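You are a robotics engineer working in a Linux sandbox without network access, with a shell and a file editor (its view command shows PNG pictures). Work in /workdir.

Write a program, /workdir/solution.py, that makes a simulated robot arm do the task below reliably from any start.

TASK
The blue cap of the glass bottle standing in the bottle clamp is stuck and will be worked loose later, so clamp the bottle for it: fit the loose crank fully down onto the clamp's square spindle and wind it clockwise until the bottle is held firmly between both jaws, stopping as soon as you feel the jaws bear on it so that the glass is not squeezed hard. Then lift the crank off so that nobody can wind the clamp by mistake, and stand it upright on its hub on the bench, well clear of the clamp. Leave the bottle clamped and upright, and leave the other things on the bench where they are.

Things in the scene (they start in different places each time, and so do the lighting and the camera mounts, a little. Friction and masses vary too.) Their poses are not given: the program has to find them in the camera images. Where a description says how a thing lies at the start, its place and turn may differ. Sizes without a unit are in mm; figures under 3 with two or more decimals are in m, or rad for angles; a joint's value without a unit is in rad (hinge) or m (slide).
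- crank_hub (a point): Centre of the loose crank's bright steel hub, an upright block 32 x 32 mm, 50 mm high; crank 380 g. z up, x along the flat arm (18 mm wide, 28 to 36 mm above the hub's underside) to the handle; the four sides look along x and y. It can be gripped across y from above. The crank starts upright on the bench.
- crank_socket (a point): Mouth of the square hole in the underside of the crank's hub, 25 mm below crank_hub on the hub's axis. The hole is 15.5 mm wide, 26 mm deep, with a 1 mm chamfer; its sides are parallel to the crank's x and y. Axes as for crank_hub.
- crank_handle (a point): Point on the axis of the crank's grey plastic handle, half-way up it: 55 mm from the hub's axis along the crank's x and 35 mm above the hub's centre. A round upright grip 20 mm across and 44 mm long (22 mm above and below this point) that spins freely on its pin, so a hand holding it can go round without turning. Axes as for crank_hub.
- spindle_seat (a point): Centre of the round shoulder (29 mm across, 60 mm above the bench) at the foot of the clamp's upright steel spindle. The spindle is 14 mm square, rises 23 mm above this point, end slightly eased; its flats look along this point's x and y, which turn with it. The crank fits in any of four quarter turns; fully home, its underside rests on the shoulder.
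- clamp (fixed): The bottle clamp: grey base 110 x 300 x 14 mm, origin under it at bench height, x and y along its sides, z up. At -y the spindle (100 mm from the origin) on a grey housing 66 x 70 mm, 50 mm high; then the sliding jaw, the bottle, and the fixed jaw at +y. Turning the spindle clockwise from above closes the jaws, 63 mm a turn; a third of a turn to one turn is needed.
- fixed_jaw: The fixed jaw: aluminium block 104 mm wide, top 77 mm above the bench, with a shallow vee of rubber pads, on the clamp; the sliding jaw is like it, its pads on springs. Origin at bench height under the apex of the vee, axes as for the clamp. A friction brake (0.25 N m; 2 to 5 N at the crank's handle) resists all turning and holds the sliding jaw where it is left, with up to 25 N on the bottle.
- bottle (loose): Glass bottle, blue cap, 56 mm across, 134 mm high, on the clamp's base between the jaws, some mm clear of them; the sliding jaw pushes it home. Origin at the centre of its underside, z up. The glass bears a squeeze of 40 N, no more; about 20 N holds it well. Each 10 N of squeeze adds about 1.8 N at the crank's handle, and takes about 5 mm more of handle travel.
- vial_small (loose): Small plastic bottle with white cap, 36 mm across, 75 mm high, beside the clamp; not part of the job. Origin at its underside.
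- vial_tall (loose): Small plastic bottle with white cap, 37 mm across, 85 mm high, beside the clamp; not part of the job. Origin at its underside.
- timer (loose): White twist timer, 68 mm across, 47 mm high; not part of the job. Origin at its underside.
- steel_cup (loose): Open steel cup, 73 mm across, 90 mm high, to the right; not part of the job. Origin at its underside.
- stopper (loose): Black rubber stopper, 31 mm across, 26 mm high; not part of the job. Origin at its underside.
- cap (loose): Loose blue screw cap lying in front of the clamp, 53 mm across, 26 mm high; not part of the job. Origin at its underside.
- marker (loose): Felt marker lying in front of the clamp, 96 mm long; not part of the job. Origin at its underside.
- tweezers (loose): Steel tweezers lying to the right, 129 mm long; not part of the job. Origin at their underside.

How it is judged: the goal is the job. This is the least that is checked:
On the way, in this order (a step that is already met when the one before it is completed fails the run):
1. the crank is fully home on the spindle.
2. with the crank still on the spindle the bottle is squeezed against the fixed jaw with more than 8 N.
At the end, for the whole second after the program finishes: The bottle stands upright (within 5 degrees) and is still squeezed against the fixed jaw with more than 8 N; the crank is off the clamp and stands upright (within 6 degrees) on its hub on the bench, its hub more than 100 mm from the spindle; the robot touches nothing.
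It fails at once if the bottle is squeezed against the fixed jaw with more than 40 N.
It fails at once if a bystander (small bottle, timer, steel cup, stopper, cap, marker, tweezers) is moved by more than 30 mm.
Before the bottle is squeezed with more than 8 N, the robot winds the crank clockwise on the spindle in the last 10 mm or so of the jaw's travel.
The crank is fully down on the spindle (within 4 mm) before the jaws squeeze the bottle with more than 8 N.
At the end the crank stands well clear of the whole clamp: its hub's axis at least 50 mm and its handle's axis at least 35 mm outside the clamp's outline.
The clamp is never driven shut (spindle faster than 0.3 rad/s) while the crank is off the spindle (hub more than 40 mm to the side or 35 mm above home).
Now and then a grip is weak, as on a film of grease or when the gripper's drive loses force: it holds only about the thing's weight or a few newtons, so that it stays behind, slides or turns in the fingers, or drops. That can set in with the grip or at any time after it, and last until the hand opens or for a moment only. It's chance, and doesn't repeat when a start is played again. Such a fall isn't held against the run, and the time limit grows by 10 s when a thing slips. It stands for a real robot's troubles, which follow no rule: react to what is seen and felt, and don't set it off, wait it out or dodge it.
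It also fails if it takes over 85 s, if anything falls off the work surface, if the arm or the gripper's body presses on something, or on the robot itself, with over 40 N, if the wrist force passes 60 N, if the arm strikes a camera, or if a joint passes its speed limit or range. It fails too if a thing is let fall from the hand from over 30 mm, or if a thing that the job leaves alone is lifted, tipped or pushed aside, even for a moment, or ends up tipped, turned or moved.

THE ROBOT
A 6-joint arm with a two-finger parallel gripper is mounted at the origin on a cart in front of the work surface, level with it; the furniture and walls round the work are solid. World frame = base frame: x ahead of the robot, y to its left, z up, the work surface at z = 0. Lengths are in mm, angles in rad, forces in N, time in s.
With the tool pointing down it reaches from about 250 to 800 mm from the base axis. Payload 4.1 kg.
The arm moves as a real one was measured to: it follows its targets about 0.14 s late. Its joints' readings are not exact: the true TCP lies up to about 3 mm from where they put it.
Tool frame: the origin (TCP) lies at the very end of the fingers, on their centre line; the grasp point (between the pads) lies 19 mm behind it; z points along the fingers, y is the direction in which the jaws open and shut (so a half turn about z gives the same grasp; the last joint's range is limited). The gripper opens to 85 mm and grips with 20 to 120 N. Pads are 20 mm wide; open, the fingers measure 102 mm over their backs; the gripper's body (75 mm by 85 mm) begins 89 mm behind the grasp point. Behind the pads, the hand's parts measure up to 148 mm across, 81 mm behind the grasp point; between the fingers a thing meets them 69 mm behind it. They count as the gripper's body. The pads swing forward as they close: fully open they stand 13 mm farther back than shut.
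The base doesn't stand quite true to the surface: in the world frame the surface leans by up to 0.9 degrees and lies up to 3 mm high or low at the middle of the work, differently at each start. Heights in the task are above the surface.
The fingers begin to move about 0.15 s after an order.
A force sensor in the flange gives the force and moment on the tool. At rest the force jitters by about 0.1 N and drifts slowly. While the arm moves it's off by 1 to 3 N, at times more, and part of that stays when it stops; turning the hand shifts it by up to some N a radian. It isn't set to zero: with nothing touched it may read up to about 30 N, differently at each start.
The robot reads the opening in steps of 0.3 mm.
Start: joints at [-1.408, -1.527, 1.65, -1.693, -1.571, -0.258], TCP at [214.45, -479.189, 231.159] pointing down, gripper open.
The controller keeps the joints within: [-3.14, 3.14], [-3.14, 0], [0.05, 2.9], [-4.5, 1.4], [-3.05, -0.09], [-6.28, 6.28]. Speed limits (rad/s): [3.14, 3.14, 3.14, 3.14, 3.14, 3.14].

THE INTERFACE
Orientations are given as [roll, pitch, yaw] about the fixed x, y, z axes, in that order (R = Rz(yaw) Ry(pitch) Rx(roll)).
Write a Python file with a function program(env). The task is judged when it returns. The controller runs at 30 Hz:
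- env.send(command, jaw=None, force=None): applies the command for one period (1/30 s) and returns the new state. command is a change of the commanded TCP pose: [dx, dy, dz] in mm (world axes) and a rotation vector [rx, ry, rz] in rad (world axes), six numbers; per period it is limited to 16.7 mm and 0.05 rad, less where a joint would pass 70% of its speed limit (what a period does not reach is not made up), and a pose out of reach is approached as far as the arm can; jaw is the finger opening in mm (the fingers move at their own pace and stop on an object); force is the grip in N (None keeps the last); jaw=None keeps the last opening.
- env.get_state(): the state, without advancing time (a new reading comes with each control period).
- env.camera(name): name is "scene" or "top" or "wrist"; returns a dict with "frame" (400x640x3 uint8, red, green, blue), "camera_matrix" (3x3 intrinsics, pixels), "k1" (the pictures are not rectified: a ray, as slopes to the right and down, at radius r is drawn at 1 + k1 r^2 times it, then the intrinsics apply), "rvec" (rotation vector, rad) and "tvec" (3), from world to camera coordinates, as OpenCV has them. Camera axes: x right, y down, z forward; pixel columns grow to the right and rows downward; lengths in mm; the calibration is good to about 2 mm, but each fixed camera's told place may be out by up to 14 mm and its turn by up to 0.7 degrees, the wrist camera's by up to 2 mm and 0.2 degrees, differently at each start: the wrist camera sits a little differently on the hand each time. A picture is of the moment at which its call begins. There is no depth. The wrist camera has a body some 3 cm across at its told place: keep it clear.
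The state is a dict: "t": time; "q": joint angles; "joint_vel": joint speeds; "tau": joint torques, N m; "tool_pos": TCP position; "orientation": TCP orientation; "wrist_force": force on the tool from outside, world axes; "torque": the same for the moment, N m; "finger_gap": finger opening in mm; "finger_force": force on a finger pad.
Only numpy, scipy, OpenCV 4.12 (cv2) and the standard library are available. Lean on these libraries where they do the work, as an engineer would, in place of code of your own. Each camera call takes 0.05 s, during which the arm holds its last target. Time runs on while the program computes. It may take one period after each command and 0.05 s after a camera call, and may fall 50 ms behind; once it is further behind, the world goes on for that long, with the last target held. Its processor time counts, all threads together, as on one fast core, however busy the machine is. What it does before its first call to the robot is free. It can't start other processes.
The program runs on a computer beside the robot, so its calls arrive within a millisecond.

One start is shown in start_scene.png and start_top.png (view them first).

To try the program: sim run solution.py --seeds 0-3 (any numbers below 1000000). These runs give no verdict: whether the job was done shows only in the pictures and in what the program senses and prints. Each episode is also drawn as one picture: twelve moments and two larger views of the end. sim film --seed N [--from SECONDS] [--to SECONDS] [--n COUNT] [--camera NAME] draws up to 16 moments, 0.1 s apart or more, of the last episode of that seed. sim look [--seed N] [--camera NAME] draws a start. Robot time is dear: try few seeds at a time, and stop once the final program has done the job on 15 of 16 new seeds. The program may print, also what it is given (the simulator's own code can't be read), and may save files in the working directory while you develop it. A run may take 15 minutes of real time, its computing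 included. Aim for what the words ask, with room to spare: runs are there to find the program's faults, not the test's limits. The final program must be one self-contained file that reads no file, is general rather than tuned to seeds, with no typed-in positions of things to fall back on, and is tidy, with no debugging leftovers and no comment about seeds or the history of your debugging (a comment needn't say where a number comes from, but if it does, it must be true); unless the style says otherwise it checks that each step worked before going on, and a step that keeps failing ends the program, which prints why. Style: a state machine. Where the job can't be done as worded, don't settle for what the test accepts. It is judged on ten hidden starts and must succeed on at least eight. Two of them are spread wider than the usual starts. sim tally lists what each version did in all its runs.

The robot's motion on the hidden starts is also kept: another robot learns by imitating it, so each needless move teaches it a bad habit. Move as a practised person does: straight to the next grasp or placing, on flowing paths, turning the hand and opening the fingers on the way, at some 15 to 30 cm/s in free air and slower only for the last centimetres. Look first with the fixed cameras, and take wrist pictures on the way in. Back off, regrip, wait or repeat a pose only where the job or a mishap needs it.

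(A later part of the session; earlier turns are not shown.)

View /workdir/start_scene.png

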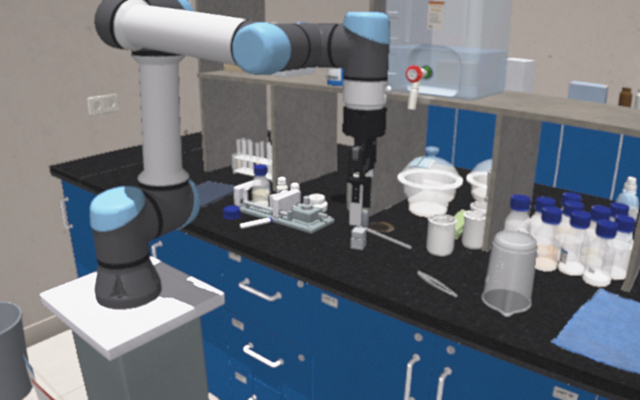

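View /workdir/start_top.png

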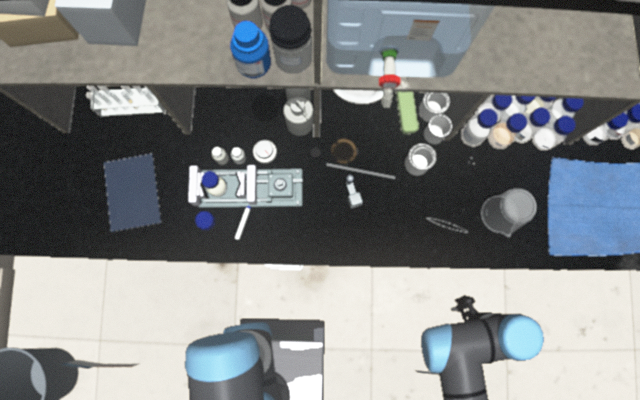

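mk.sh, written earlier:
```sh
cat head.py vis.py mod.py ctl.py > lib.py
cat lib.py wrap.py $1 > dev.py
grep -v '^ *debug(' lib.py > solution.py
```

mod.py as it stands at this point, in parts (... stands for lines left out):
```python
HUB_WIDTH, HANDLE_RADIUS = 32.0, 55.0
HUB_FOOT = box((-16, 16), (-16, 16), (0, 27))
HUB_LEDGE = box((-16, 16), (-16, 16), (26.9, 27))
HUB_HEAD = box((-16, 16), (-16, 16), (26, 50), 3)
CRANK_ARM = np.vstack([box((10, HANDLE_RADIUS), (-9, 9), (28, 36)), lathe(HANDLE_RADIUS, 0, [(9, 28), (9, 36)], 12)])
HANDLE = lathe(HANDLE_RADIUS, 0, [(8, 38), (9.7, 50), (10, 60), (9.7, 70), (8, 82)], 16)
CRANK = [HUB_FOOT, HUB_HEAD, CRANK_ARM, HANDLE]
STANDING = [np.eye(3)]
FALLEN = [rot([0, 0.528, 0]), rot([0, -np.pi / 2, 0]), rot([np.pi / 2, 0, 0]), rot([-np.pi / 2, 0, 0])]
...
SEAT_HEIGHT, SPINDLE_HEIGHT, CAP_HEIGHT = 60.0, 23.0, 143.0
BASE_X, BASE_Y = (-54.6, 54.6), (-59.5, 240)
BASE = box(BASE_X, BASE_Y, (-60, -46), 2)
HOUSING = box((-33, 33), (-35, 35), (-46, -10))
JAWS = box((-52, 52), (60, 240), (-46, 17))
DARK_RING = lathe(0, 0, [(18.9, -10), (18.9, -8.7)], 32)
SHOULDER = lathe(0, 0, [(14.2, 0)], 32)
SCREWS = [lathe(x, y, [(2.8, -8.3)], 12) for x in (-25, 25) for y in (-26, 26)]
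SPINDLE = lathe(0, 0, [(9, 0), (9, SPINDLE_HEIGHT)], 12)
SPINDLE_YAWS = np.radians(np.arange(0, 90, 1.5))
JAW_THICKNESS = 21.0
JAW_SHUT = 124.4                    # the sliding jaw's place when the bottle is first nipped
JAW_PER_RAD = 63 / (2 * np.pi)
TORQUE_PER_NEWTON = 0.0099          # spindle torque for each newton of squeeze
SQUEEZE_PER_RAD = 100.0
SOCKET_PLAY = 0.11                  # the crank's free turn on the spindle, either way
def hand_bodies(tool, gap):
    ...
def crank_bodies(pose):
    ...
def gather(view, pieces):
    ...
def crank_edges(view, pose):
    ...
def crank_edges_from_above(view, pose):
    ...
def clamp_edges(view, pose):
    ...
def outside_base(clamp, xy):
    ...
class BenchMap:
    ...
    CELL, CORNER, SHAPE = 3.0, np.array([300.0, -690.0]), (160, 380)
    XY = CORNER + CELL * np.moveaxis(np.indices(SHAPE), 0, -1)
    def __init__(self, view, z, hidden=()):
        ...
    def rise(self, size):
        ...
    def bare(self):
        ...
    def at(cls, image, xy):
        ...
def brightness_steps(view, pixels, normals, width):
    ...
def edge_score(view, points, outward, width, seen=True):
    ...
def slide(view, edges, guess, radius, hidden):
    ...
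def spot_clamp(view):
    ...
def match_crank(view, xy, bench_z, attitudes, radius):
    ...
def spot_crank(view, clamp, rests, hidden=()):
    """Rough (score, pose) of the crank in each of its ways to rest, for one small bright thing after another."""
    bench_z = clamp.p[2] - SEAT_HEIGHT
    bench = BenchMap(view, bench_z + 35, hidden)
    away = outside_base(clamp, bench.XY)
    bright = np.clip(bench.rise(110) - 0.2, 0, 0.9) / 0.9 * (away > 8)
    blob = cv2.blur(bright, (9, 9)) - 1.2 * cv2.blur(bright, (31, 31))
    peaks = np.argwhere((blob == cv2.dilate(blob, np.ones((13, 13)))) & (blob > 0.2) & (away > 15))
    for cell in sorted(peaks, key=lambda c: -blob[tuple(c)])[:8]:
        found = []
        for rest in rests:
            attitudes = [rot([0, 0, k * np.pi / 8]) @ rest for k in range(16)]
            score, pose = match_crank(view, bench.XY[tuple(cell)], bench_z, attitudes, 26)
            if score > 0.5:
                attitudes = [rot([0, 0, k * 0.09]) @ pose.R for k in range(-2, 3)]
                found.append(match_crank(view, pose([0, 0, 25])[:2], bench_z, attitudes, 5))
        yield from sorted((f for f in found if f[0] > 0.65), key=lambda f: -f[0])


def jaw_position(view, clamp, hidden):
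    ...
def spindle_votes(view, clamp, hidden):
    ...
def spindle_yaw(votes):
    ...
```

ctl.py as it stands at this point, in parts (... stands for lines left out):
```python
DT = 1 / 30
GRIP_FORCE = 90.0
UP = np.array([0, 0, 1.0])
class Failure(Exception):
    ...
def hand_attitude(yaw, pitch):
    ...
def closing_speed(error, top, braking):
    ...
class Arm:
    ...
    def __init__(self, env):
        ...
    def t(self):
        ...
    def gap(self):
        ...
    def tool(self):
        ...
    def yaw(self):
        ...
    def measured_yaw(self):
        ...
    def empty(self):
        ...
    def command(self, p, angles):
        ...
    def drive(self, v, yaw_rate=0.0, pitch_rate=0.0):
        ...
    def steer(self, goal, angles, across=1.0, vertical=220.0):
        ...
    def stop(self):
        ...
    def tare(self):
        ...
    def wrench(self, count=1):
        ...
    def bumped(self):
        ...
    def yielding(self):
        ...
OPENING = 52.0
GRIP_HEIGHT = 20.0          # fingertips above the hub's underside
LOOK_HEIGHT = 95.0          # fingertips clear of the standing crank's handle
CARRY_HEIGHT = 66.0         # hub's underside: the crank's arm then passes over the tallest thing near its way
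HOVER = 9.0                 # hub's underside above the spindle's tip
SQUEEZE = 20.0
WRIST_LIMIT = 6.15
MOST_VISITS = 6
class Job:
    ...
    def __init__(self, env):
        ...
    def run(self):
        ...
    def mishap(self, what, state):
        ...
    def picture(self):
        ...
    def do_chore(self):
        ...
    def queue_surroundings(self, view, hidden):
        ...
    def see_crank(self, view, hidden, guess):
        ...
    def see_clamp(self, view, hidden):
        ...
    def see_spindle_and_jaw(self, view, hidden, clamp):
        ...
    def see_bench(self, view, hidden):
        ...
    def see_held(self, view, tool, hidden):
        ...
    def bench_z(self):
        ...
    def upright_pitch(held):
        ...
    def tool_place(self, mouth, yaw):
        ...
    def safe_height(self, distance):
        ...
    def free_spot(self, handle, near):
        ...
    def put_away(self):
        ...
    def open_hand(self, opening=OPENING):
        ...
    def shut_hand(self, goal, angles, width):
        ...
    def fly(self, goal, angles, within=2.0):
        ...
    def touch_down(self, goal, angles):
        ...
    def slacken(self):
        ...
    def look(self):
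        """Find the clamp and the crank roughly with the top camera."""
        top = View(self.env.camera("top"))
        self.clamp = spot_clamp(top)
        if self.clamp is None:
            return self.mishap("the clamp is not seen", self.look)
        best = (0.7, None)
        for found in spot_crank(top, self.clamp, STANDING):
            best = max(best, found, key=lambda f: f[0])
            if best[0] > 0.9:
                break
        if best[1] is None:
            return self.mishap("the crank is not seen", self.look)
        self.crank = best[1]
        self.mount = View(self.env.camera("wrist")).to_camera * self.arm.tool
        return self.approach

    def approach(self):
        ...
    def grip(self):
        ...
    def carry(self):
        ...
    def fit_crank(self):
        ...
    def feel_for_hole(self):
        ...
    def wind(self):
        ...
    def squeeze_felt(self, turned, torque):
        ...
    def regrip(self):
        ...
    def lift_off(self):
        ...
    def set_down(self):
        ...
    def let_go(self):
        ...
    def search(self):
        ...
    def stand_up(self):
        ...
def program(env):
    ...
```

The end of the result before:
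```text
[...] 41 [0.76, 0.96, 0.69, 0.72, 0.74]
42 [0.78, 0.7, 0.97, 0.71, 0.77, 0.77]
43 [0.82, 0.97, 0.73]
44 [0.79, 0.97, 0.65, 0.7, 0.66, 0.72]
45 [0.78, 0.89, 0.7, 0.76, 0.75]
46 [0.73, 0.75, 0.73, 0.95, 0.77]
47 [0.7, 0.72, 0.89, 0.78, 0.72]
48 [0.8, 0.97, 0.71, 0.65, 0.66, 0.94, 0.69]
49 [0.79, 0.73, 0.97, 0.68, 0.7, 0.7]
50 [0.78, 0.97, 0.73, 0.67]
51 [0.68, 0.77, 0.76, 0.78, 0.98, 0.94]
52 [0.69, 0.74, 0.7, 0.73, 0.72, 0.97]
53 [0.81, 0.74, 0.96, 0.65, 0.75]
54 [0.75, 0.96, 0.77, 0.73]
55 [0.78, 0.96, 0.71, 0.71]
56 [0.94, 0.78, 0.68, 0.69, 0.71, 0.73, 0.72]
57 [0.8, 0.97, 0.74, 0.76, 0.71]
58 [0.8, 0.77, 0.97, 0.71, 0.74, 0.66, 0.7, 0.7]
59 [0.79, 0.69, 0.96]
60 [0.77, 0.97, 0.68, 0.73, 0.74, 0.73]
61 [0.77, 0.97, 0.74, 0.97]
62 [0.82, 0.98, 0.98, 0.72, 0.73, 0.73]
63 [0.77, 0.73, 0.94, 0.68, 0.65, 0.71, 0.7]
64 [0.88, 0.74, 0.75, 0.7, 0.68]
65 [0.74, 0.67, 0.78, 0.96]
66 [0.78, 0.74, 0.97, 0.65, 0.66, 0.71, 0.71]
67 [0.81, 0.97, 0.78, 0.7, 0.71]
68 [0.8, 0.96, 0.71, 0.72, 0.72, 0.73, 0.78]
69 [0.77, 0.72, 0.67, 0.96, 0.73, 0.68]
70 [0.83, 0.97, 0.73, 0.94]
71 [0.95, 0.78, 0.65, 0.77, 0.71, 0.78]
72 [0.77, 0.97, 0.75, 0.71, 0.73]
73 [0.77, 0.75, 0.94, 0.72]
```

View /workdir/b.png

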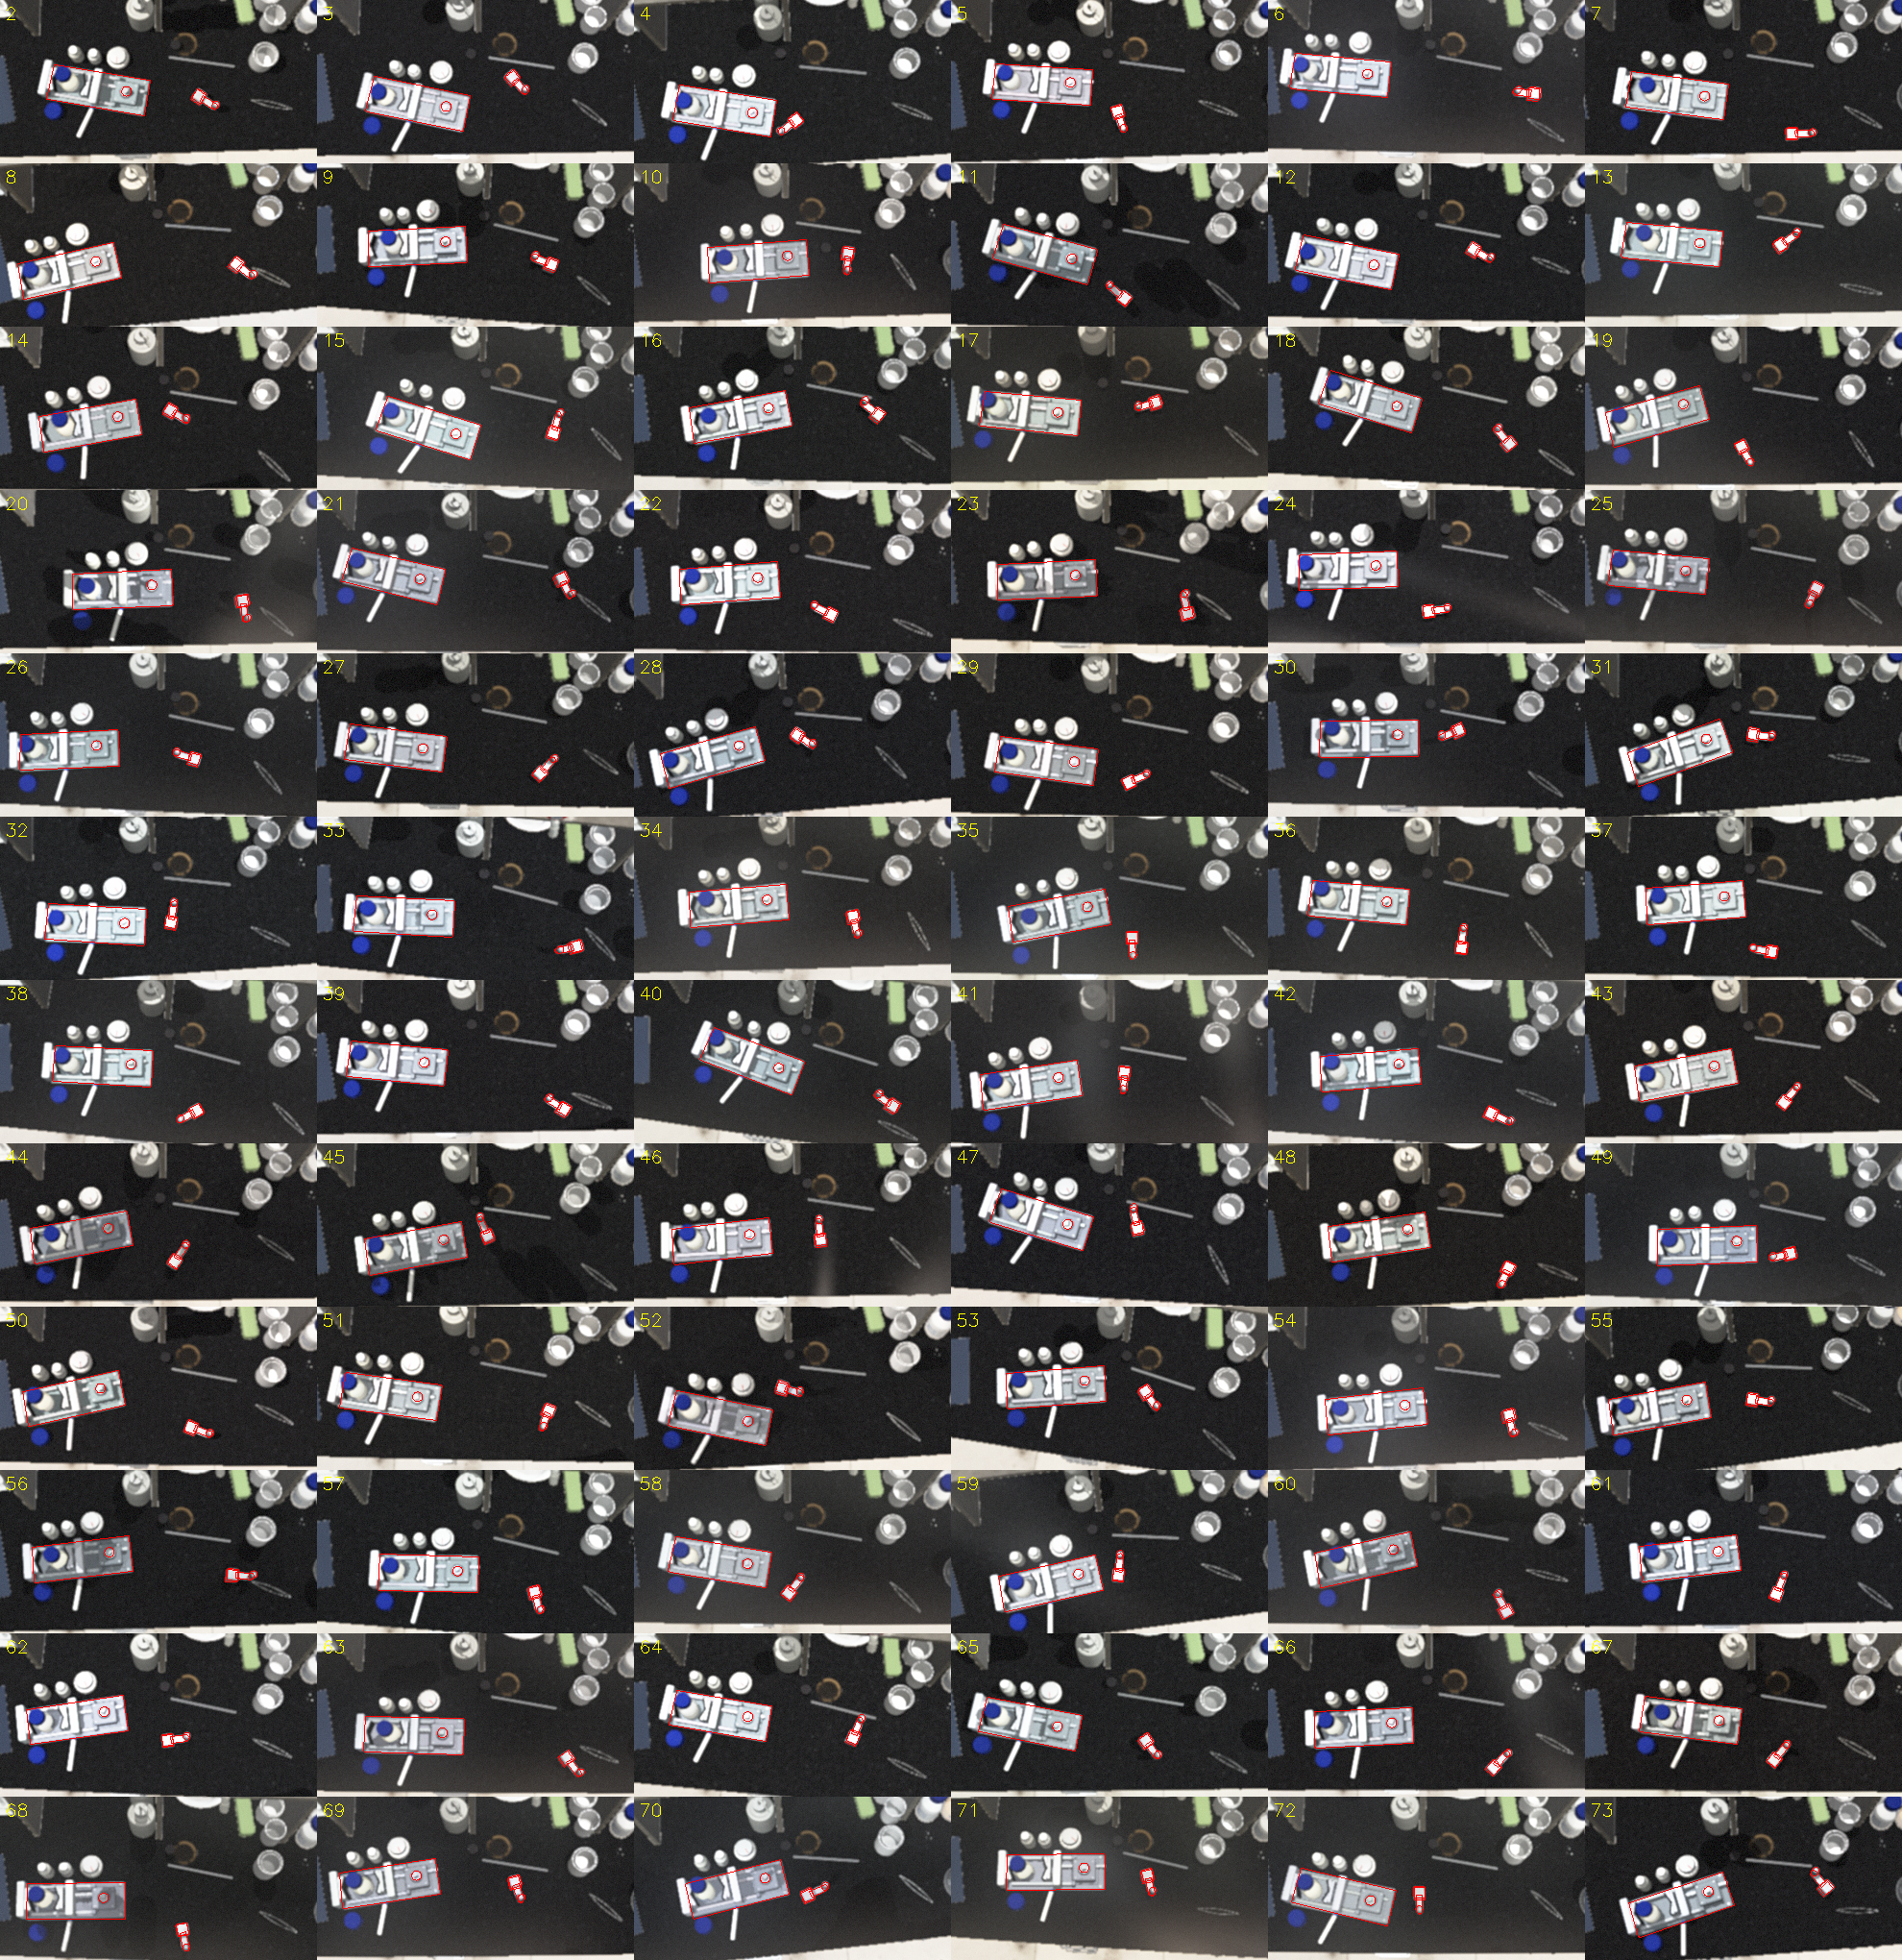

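```bash
cd /workdir; sed -i 's/key=lambda c: -blob\[tuple(c)\])\[:8\]:/key=lambda c: -blob[tuple(c)])[:24]:/' mod.py; sed -i 's/if best\[0\] > 0.9:/if best[0] > 0.92:/' ctl.py; sh mk.sh; sim run dev.py --seeds 2-4
```

```text
seed 2: ran (23.54 s, 0.24 s of it while the program computed)
  peaks (forces smoothed over 0.04 s; joint_speed as a share of its limit): {'wrist_N': 21.23, 'joint_speed': 0.37}
  printed:
      0.0 s  look
      0.0 s  approach
          # crank 1.342 [526.925, -244.656, 0.524] -2.217 0.973
          # clamp 1.425 [541.881, -25.646, 60.384] -0.198 0.736
          #    spindle 39.279 0.216 None
          # crank 1.758 [527.502, -245.052, -0.156] -2.212 0.939
          # crank 2.175 [528.091, -245.274, -0.698] -2.216 0.981
      2.8 s  grip
      3.2 s  carry
          # held 3.458 [-0.899, -0.344, 20.619] 0.0 0.766 False
          # held 3.742 [-0.924, -0.331, 20.926] 0.0 0.792 False
          # held 4.025 [-0.93, -0.334, 20.939] 0.0 0.816 False
          # clamp 4.108 [542.486, -26.921, 60.463] -0.205 0.855
          #    spindle 36.27 0.837 None
          # held 4.275 [-1.518, 0.105, 23.524] 0.0 0.814 True
          # clamp 4.358 [542.285, -27.235, 60.719] -0.209 0.883
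          #    spindle 39.228 0.388 None
          # held 4.625 [-1.997, 0.428, 25.066] 0.0 0.838 True
          # clamp 4.708 [541.26, -27.238, 60.558] -0.21 0.962
          #    spindle 0.0 0.0 89.0
      5.1 s  fit_crank
          # contact 5.842 20.061 [-1.326, -2.516, 2.318, -0.803, 0.394, 0.005]
          # contact 7.142 -0.696 [-7.86, 1.358, 22.669, 0.505, 2.768, -0.04]
      7.1 s  wind
     18.4 s  squeeze felt: 18 N after 0.61 turns
          # wound 3.846 0.0 0.37 (-0.3364545067634896+0.9684722360716326j) [89.0]
     18.8 s  lift_off
     19.2 s  set_down
          # spot [480.0, -168.0, 0.558]
          # held 19.808 [-1.672, 0.339, 24.262] 0.0 0.775 True
          # down [-0.156, 0.077, -2.053]
     21.2 s  let_go
          # crank 22.192 [479.545, -166.708, -2.311] 0.028 0.971
    done: the bottle is clamped and the crank stands clear of the clamp
    log d/run4_17758.pkl
seed 3: ran (17.5 s, 0.27 s of it while the program computed)
  peaks (forces smoothed over 0.04 s; joint_speed as a share of its limit): {'wrist_N': 19.17, 'joint_speed': 0.37}
  printed:
      0.0 s  look
      0.0 s  approach
          # crank 1.467 [590.832, -226.87, -0.309] -2.472 0.9
          # clamp 1.55 [495.997, -27.713, 58.556] -0.229 0.927
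          #    spindle 26.273 0.325 None
          # crank 1.883 [590.399, -226.827, -3.787] -2.468 1.0
          # clamp 1.967 [495.544, -27.192, 57.036] -0.225 0.911
          #    spindle 25.346 0.446 None
          # crank 2.3 [589.434, -227.017, -0.191] -2.466 0.988
          # clamp 2.383 [494.452, -26.959, 56.481] -0.223 0.859
          #    spindle 20.628 0.754 90.5
      3.0 s  grip
      3.4 s  carry
          # held 3.65 [0.865, -0.371, 20.358] 0.0 0.821 False
          # held 3.9 [0.721, -0.336, 20.813] 0.0 0.8 False
          # clamp 3.983 [493.594, -27.384, 57.402] -0.226 0.829
          #    spindle 27.498 1.079 None
          # held 4.183 [0.689, -0.337, 20.901] 0.0 0.812 False
          # clamp 4.267 [493.787, -27.94, 57.865] -0.225 0.899
          #    spindle 26.162 0.643 90.5
          # held 4.467 [0.674, -0.346, 20.858] 0.0 0.526 True
          # clamp 4.55 [493.738, -28.171, 57.749] -0.221 0.927
          #    spindle 24.699 0.717 90.5
          # held 4.817 [0.667, -0.329, 21.061] 0.0 0.319 True
          # clamp 4.9 [494.109, -28.319, 58.723] -0.225 0.884
          #    spindle 0.0 0.0 90.5
      5.3 s  fit_crank
          # contact 5.8 22.778 [-1.485, 0.4, 10.622, 0.239, 0.617, -0.0]
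          # contact 7.4 1.986 [-2.984, 0.628, 16.67, 0.336, 0.904, 0.005]
      7.4 s  wind
     12.7 s  squeeze felt: 19 N after 0.60 turns
          # wound 3.77 3.491 0.286 (0.31624826003725864+1.314010635988168j) [90.5, 90.5, 90.5, 90.5]
     13.0 s  lift_off
     13.4 s  set_down
          # spot [459.0, -174.0, -1.277]
          # held 14.0 [0.773, -0.325, 20.959] 0.0 0.489 True
          # down [-0.205, 0.152, 1.256]
     15.2 s  let_go
          # crank 16.15 [458.95, -172.684, -4.632] -0.092 0.979
    done: the bottle is clamped and the crank stands clear of the clamp
    log d/run2_838.pkl
seed 4: ran (17.08 s, 0.47 s of it while the program computed)
  peaks (forces smoothed over 0.04 s; joint_speed as a share of its limit): {'wrist_N': 21.61, 'joint_speed': 0.43}
  printed:
      0.0 s  look
      0.0 s  approach
          # crank 1.9 [489.953, -134.281, 0.486] 2.141 0.704
          # crank 2.317 [489.431, -134.471, -0.339] 2.132 0.935
          # clamp 2.4 [520.811, -9.304, 61.1] -0.209 0.967
          #    spindle 0.0 0.0 None
          # crank 2.733 [489.804, -135.324, -1.755] 2.139 0.976
          # clamp 2.817 [520.664, -9.574, 61.873] -0.209 0.898
          #    spindle 35.993 0.847 None
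          # crank 3.15 [490.45, -135.155, -2.092] 2.141 0.979
          # clamp 3.233 [521.135, -9.095, 61.273] -0.208 0.895
          #    spindle 34.597 1.148 None
      3.8 s  grip
      4.1 s  carry
          # held 4.4 [-1.252, 0.511, 20.38] -0.061 0.863 False
          # clamp 4.483 [521.008, -9.449, 62.103] -0.208 0.79
          #    spindle 34.804 2.211 None
          # held 4.75 [-1.269, 0.567, 20.236] -0.064 0.661 True
          # clamp 4.833 [521.017, -9.126, 61.664] -0.208 0.909
          #    spindle 31.882 0.982 88.0
          # held 5.133 [-1.189, 0.41, 20.007] -0.065 0.656 True
          # clamp 5.217 [520.497, -9.387, 61.882] -0.211 0.953
          #    spindle 0.0 0.0 88.5
      5.6 s  fit_crank
          # contact 7.083 -0.137 [-2.533, 0.437, 19.282, 0.356, 1.18, 0.021]
      7.1 s  wind
     12.1 s  squeeze felt: 18 N after 0.61 turns
          # wound 3.835 3.715 0.304 (0.00830305480043054+0.640710075807765j) [88.0, 88.5]
     12.4 s  lift_off
     12.8 s  set_down
          # spot [579.0, -168.0, 1.882]
          # held 13.517 [-1.309, 0.527, 20.977] -0.061 0.896 True
          # down [-0.098, 0.019, -0.056]
     14.8 s  let_go
          # crank 15.733 [578.731, -166.364, -0.828] -1.569 0.964
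    done: the bottle is clamped and the crank stands clear of the clamp
    log d/run3_4492.pkl
seed 2 drawn, picture: /workdir/pics/film_11_2.png
seed 3 drawn, picture: /workdir/pics/film_11_3.png
seed 4 drawn, picture: /workdir/pics/film_11_4.png
3 run
```

View /workdir/pics/film_11_4.png

```bash
cd /workdir; python3 pl.py d/run3_4492.pkl a.png; cat > t5.py <<'E'
from lib import *
import pickle,sys
def tool(s): return Pose(s['tool_pos'],Rotation.from_euler('xyz',s['orientation']).as_matrix())
ims=[]
for f in ('d/run4_17758.pkl','d/run2_838.pkl','d/run3_4492.pkl'):
    log,pics=pickle.load(open(f,'rb'))
    print([round(p[1]['t'],2) for p in pics])
    ps=[p for p in pics if 3.3<p[1]['t']<6 and p[1]['finger_gap']<33]
    for p in (ps[0],ps[-2],ps[-1]): ims.append(cv2.resize(p[2]['frame'][90:330,230:440],None,fx=3,fy=3,interpolation=cv2.INTER_CUBIC))
cv2.imwrite('b.png',np.vstack([np.hstack(ims[i:i+3]) for i in (0,3,6)])[...,::-1])
log,pics=pickle.load(open('d/run3_4492.pkl','rb'))
for c,j,s in log:
    if 3.7<s['t']<4.5: print(round(s['t'],2),j,s['tool_pos'].round(1),s['wrist_force'].round(1),s['torque'].round(3),s['finger_gap'],round(s['finger_force'],1))
E
python3 t5.py
```

View /workdir/a.png

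View /workdir/b.png

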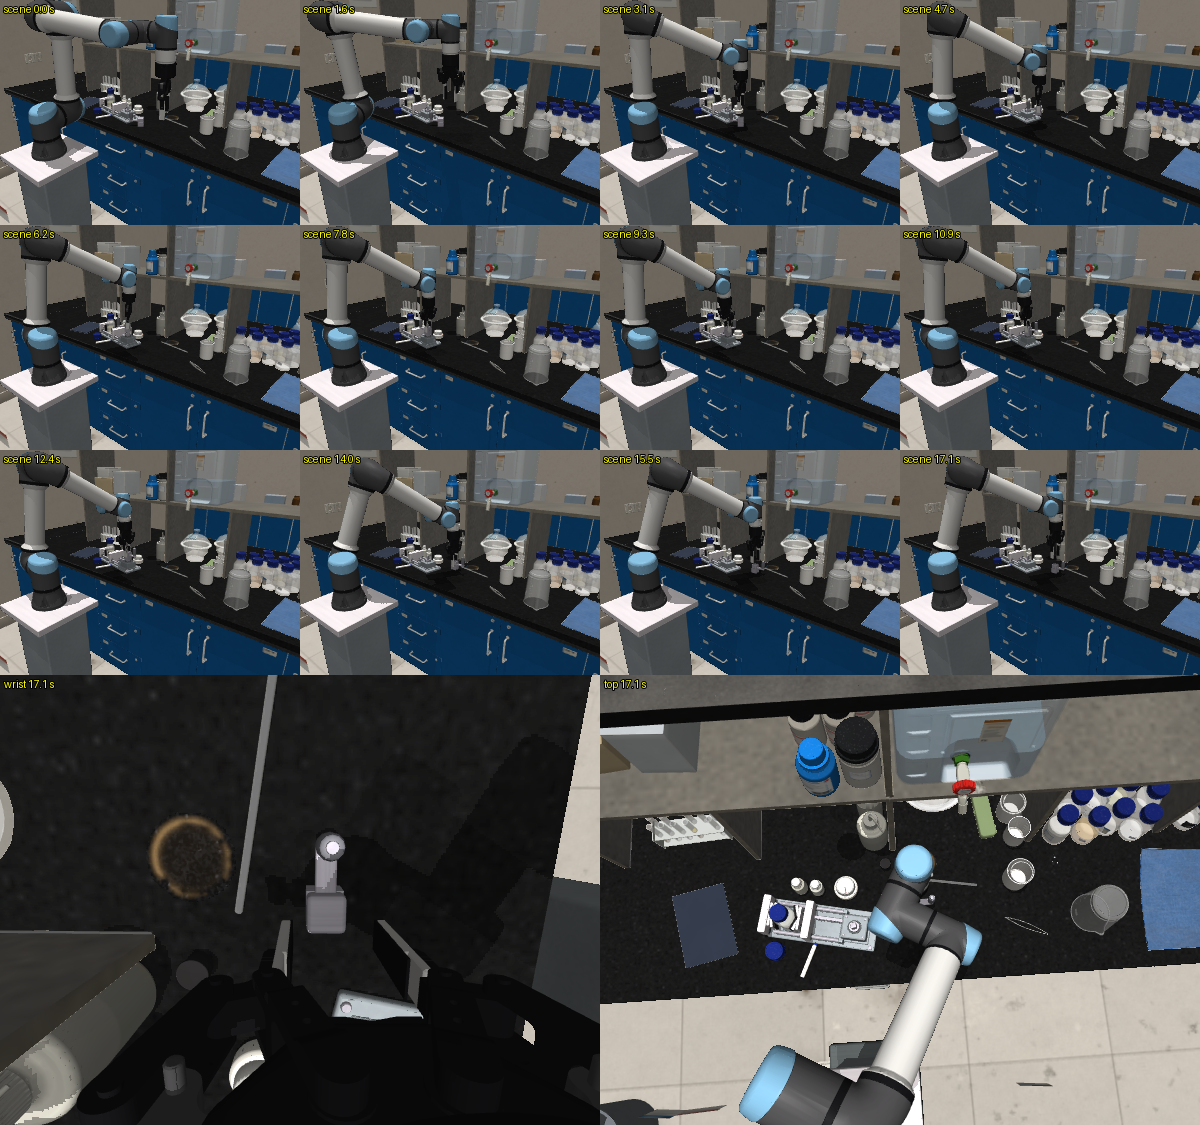

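```text
[0.0, 0.29, 1.34, 1.76, 2.17, 3.46, 3.74, 4.03, 4.28, 4.62, 19.81, 22.19]
[0.0, 0.32, 1.47, 1.88, 2.3, 3.65, 3.9, 4.18, 4.47, 4.82, 14.0, 16.15]
[0.0, 0.52, 1.9, 2.32, 2.73, 3.15, 4.4, 4.75, 5.13, 13.52, 15.73]
3.73 52.0 [ 490.4 -135.1   33.4] [-7.   4.1 -4.1] [0.158 0.282 0.015] 52.11599999999999 0.0
3.77 52.0 [ 490.4 -135.1   30.1] [-7.6  4.6 -4.9] [0.169 0.283 0.018] 52.11599999999999 0.0
3.8 0.0 [ 490.4 -135.1   27.5] [-8.   3.7 -4.6] [ 0.145  0.294 -0.003] 52.11599999999999 0.0
3.83 0.0 [ 490.4 -135.1   25.4] [-7.7  4.1 -4.3] [0.151 0.281 0.011] 52.11599999999999 0.0
3.87 0.0 [ 490.4 -135.1   23.7] [-7.9  4.  -4.8] [0.154 0.288 0.014] 52.11599999999999 0.0
3.9 0.0 [ 490.5 -135.2   22.5] [-8.1  4.2 -5.4] [ 0.165  0.297 -0.003] 52.11599999999999 0.0
3.93 0.0 [ 490.5 -135.1   21.4] [-7.6  3.8 -4.4] [ 0.145  0.275 -0.001] 50.568 0.0
3.97 0.0 [ 490.4 -135.1   20.6] [-8.   3.7 -4.6] [0.145 0.29  0.004] 45.924 0.0
4.0 0.0 [ 490.5 -135.1   20. ] [-7.9  3.5 -4.6] [0.142 0.281 0.008] 41.022 0.0
4.03 0.0 [ 490.5 -135.1   19.5] [-7.9  4.  -4.7] [0.151 0.282 0.019] 36.12 0.0
4.07 0.0 [ 490.4 -135.2   19.1] [-7.6 11.6 19. ] [ 1.809  0.427 -0.058] 31.218 17.7
4.1 0.0 [ 491.1 -135.5   19.6] [-7.8  3.9  7.5] [ 0.257  0.441 -0.018] 28.38 88.5
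4.13 0.0 [ 491.2 -135.6   19.6] [-12.1   6.1  18.3] [ 0.857  1.766 -0.003] 28.38 89.5
4.17 0.0 [ 491.3 -135.6   19.6] [-12.4   5.9  18.9] [ 0.861  1.744 -0.004] 28.38 89.6
4.2 0.0 [ 491.3 -135.6   19.6] [-10.7   5.5  13.5] [ 6.250e-01  1.268e+00 -1.000e-03] 28.38 89.2
4.23 0.0 [ 491.2 -135.5   19.8] [-5.4  3.1 -2. ] [ 0.027 -0.296 -0.001] 28.38 88.8
4.27 0.0 [ 490.7 -135.2   20.2] [ -7.8   4.1 -10.5] [ 0.232  0.198 -0.008] 28.38 89.3
4.3 0.0 [ 490.2 -135.    21.5] [ -7.8   3.5 -11.1] [ 0.124  0.307 -0.007] 28.38 89.1
4.33 0.0 [ 490.  -134.9   23.9] [ -8.    4.6 -10. ] [0.209 0.334 0.01 ] 30.185999999999996 48.8
4.37 0.0 [ 490.1 -134.9   27.6] [-7.9  4.4 -8.6] [0.179 0.31  0.01 ] 30.959999999999997 23.2
4.4 0.0 [ 490.  -134.8   32.1] [-8.7  3.8 -9.5] [0.117 0.383 0.004] 27.605999999999998 97.5
4.48 0.0 [ 490.9 -133.8   45.9] [-7.8  3.8 -7.4] [0.083 0.195 0.005] 27.605999999999998 97.6
```

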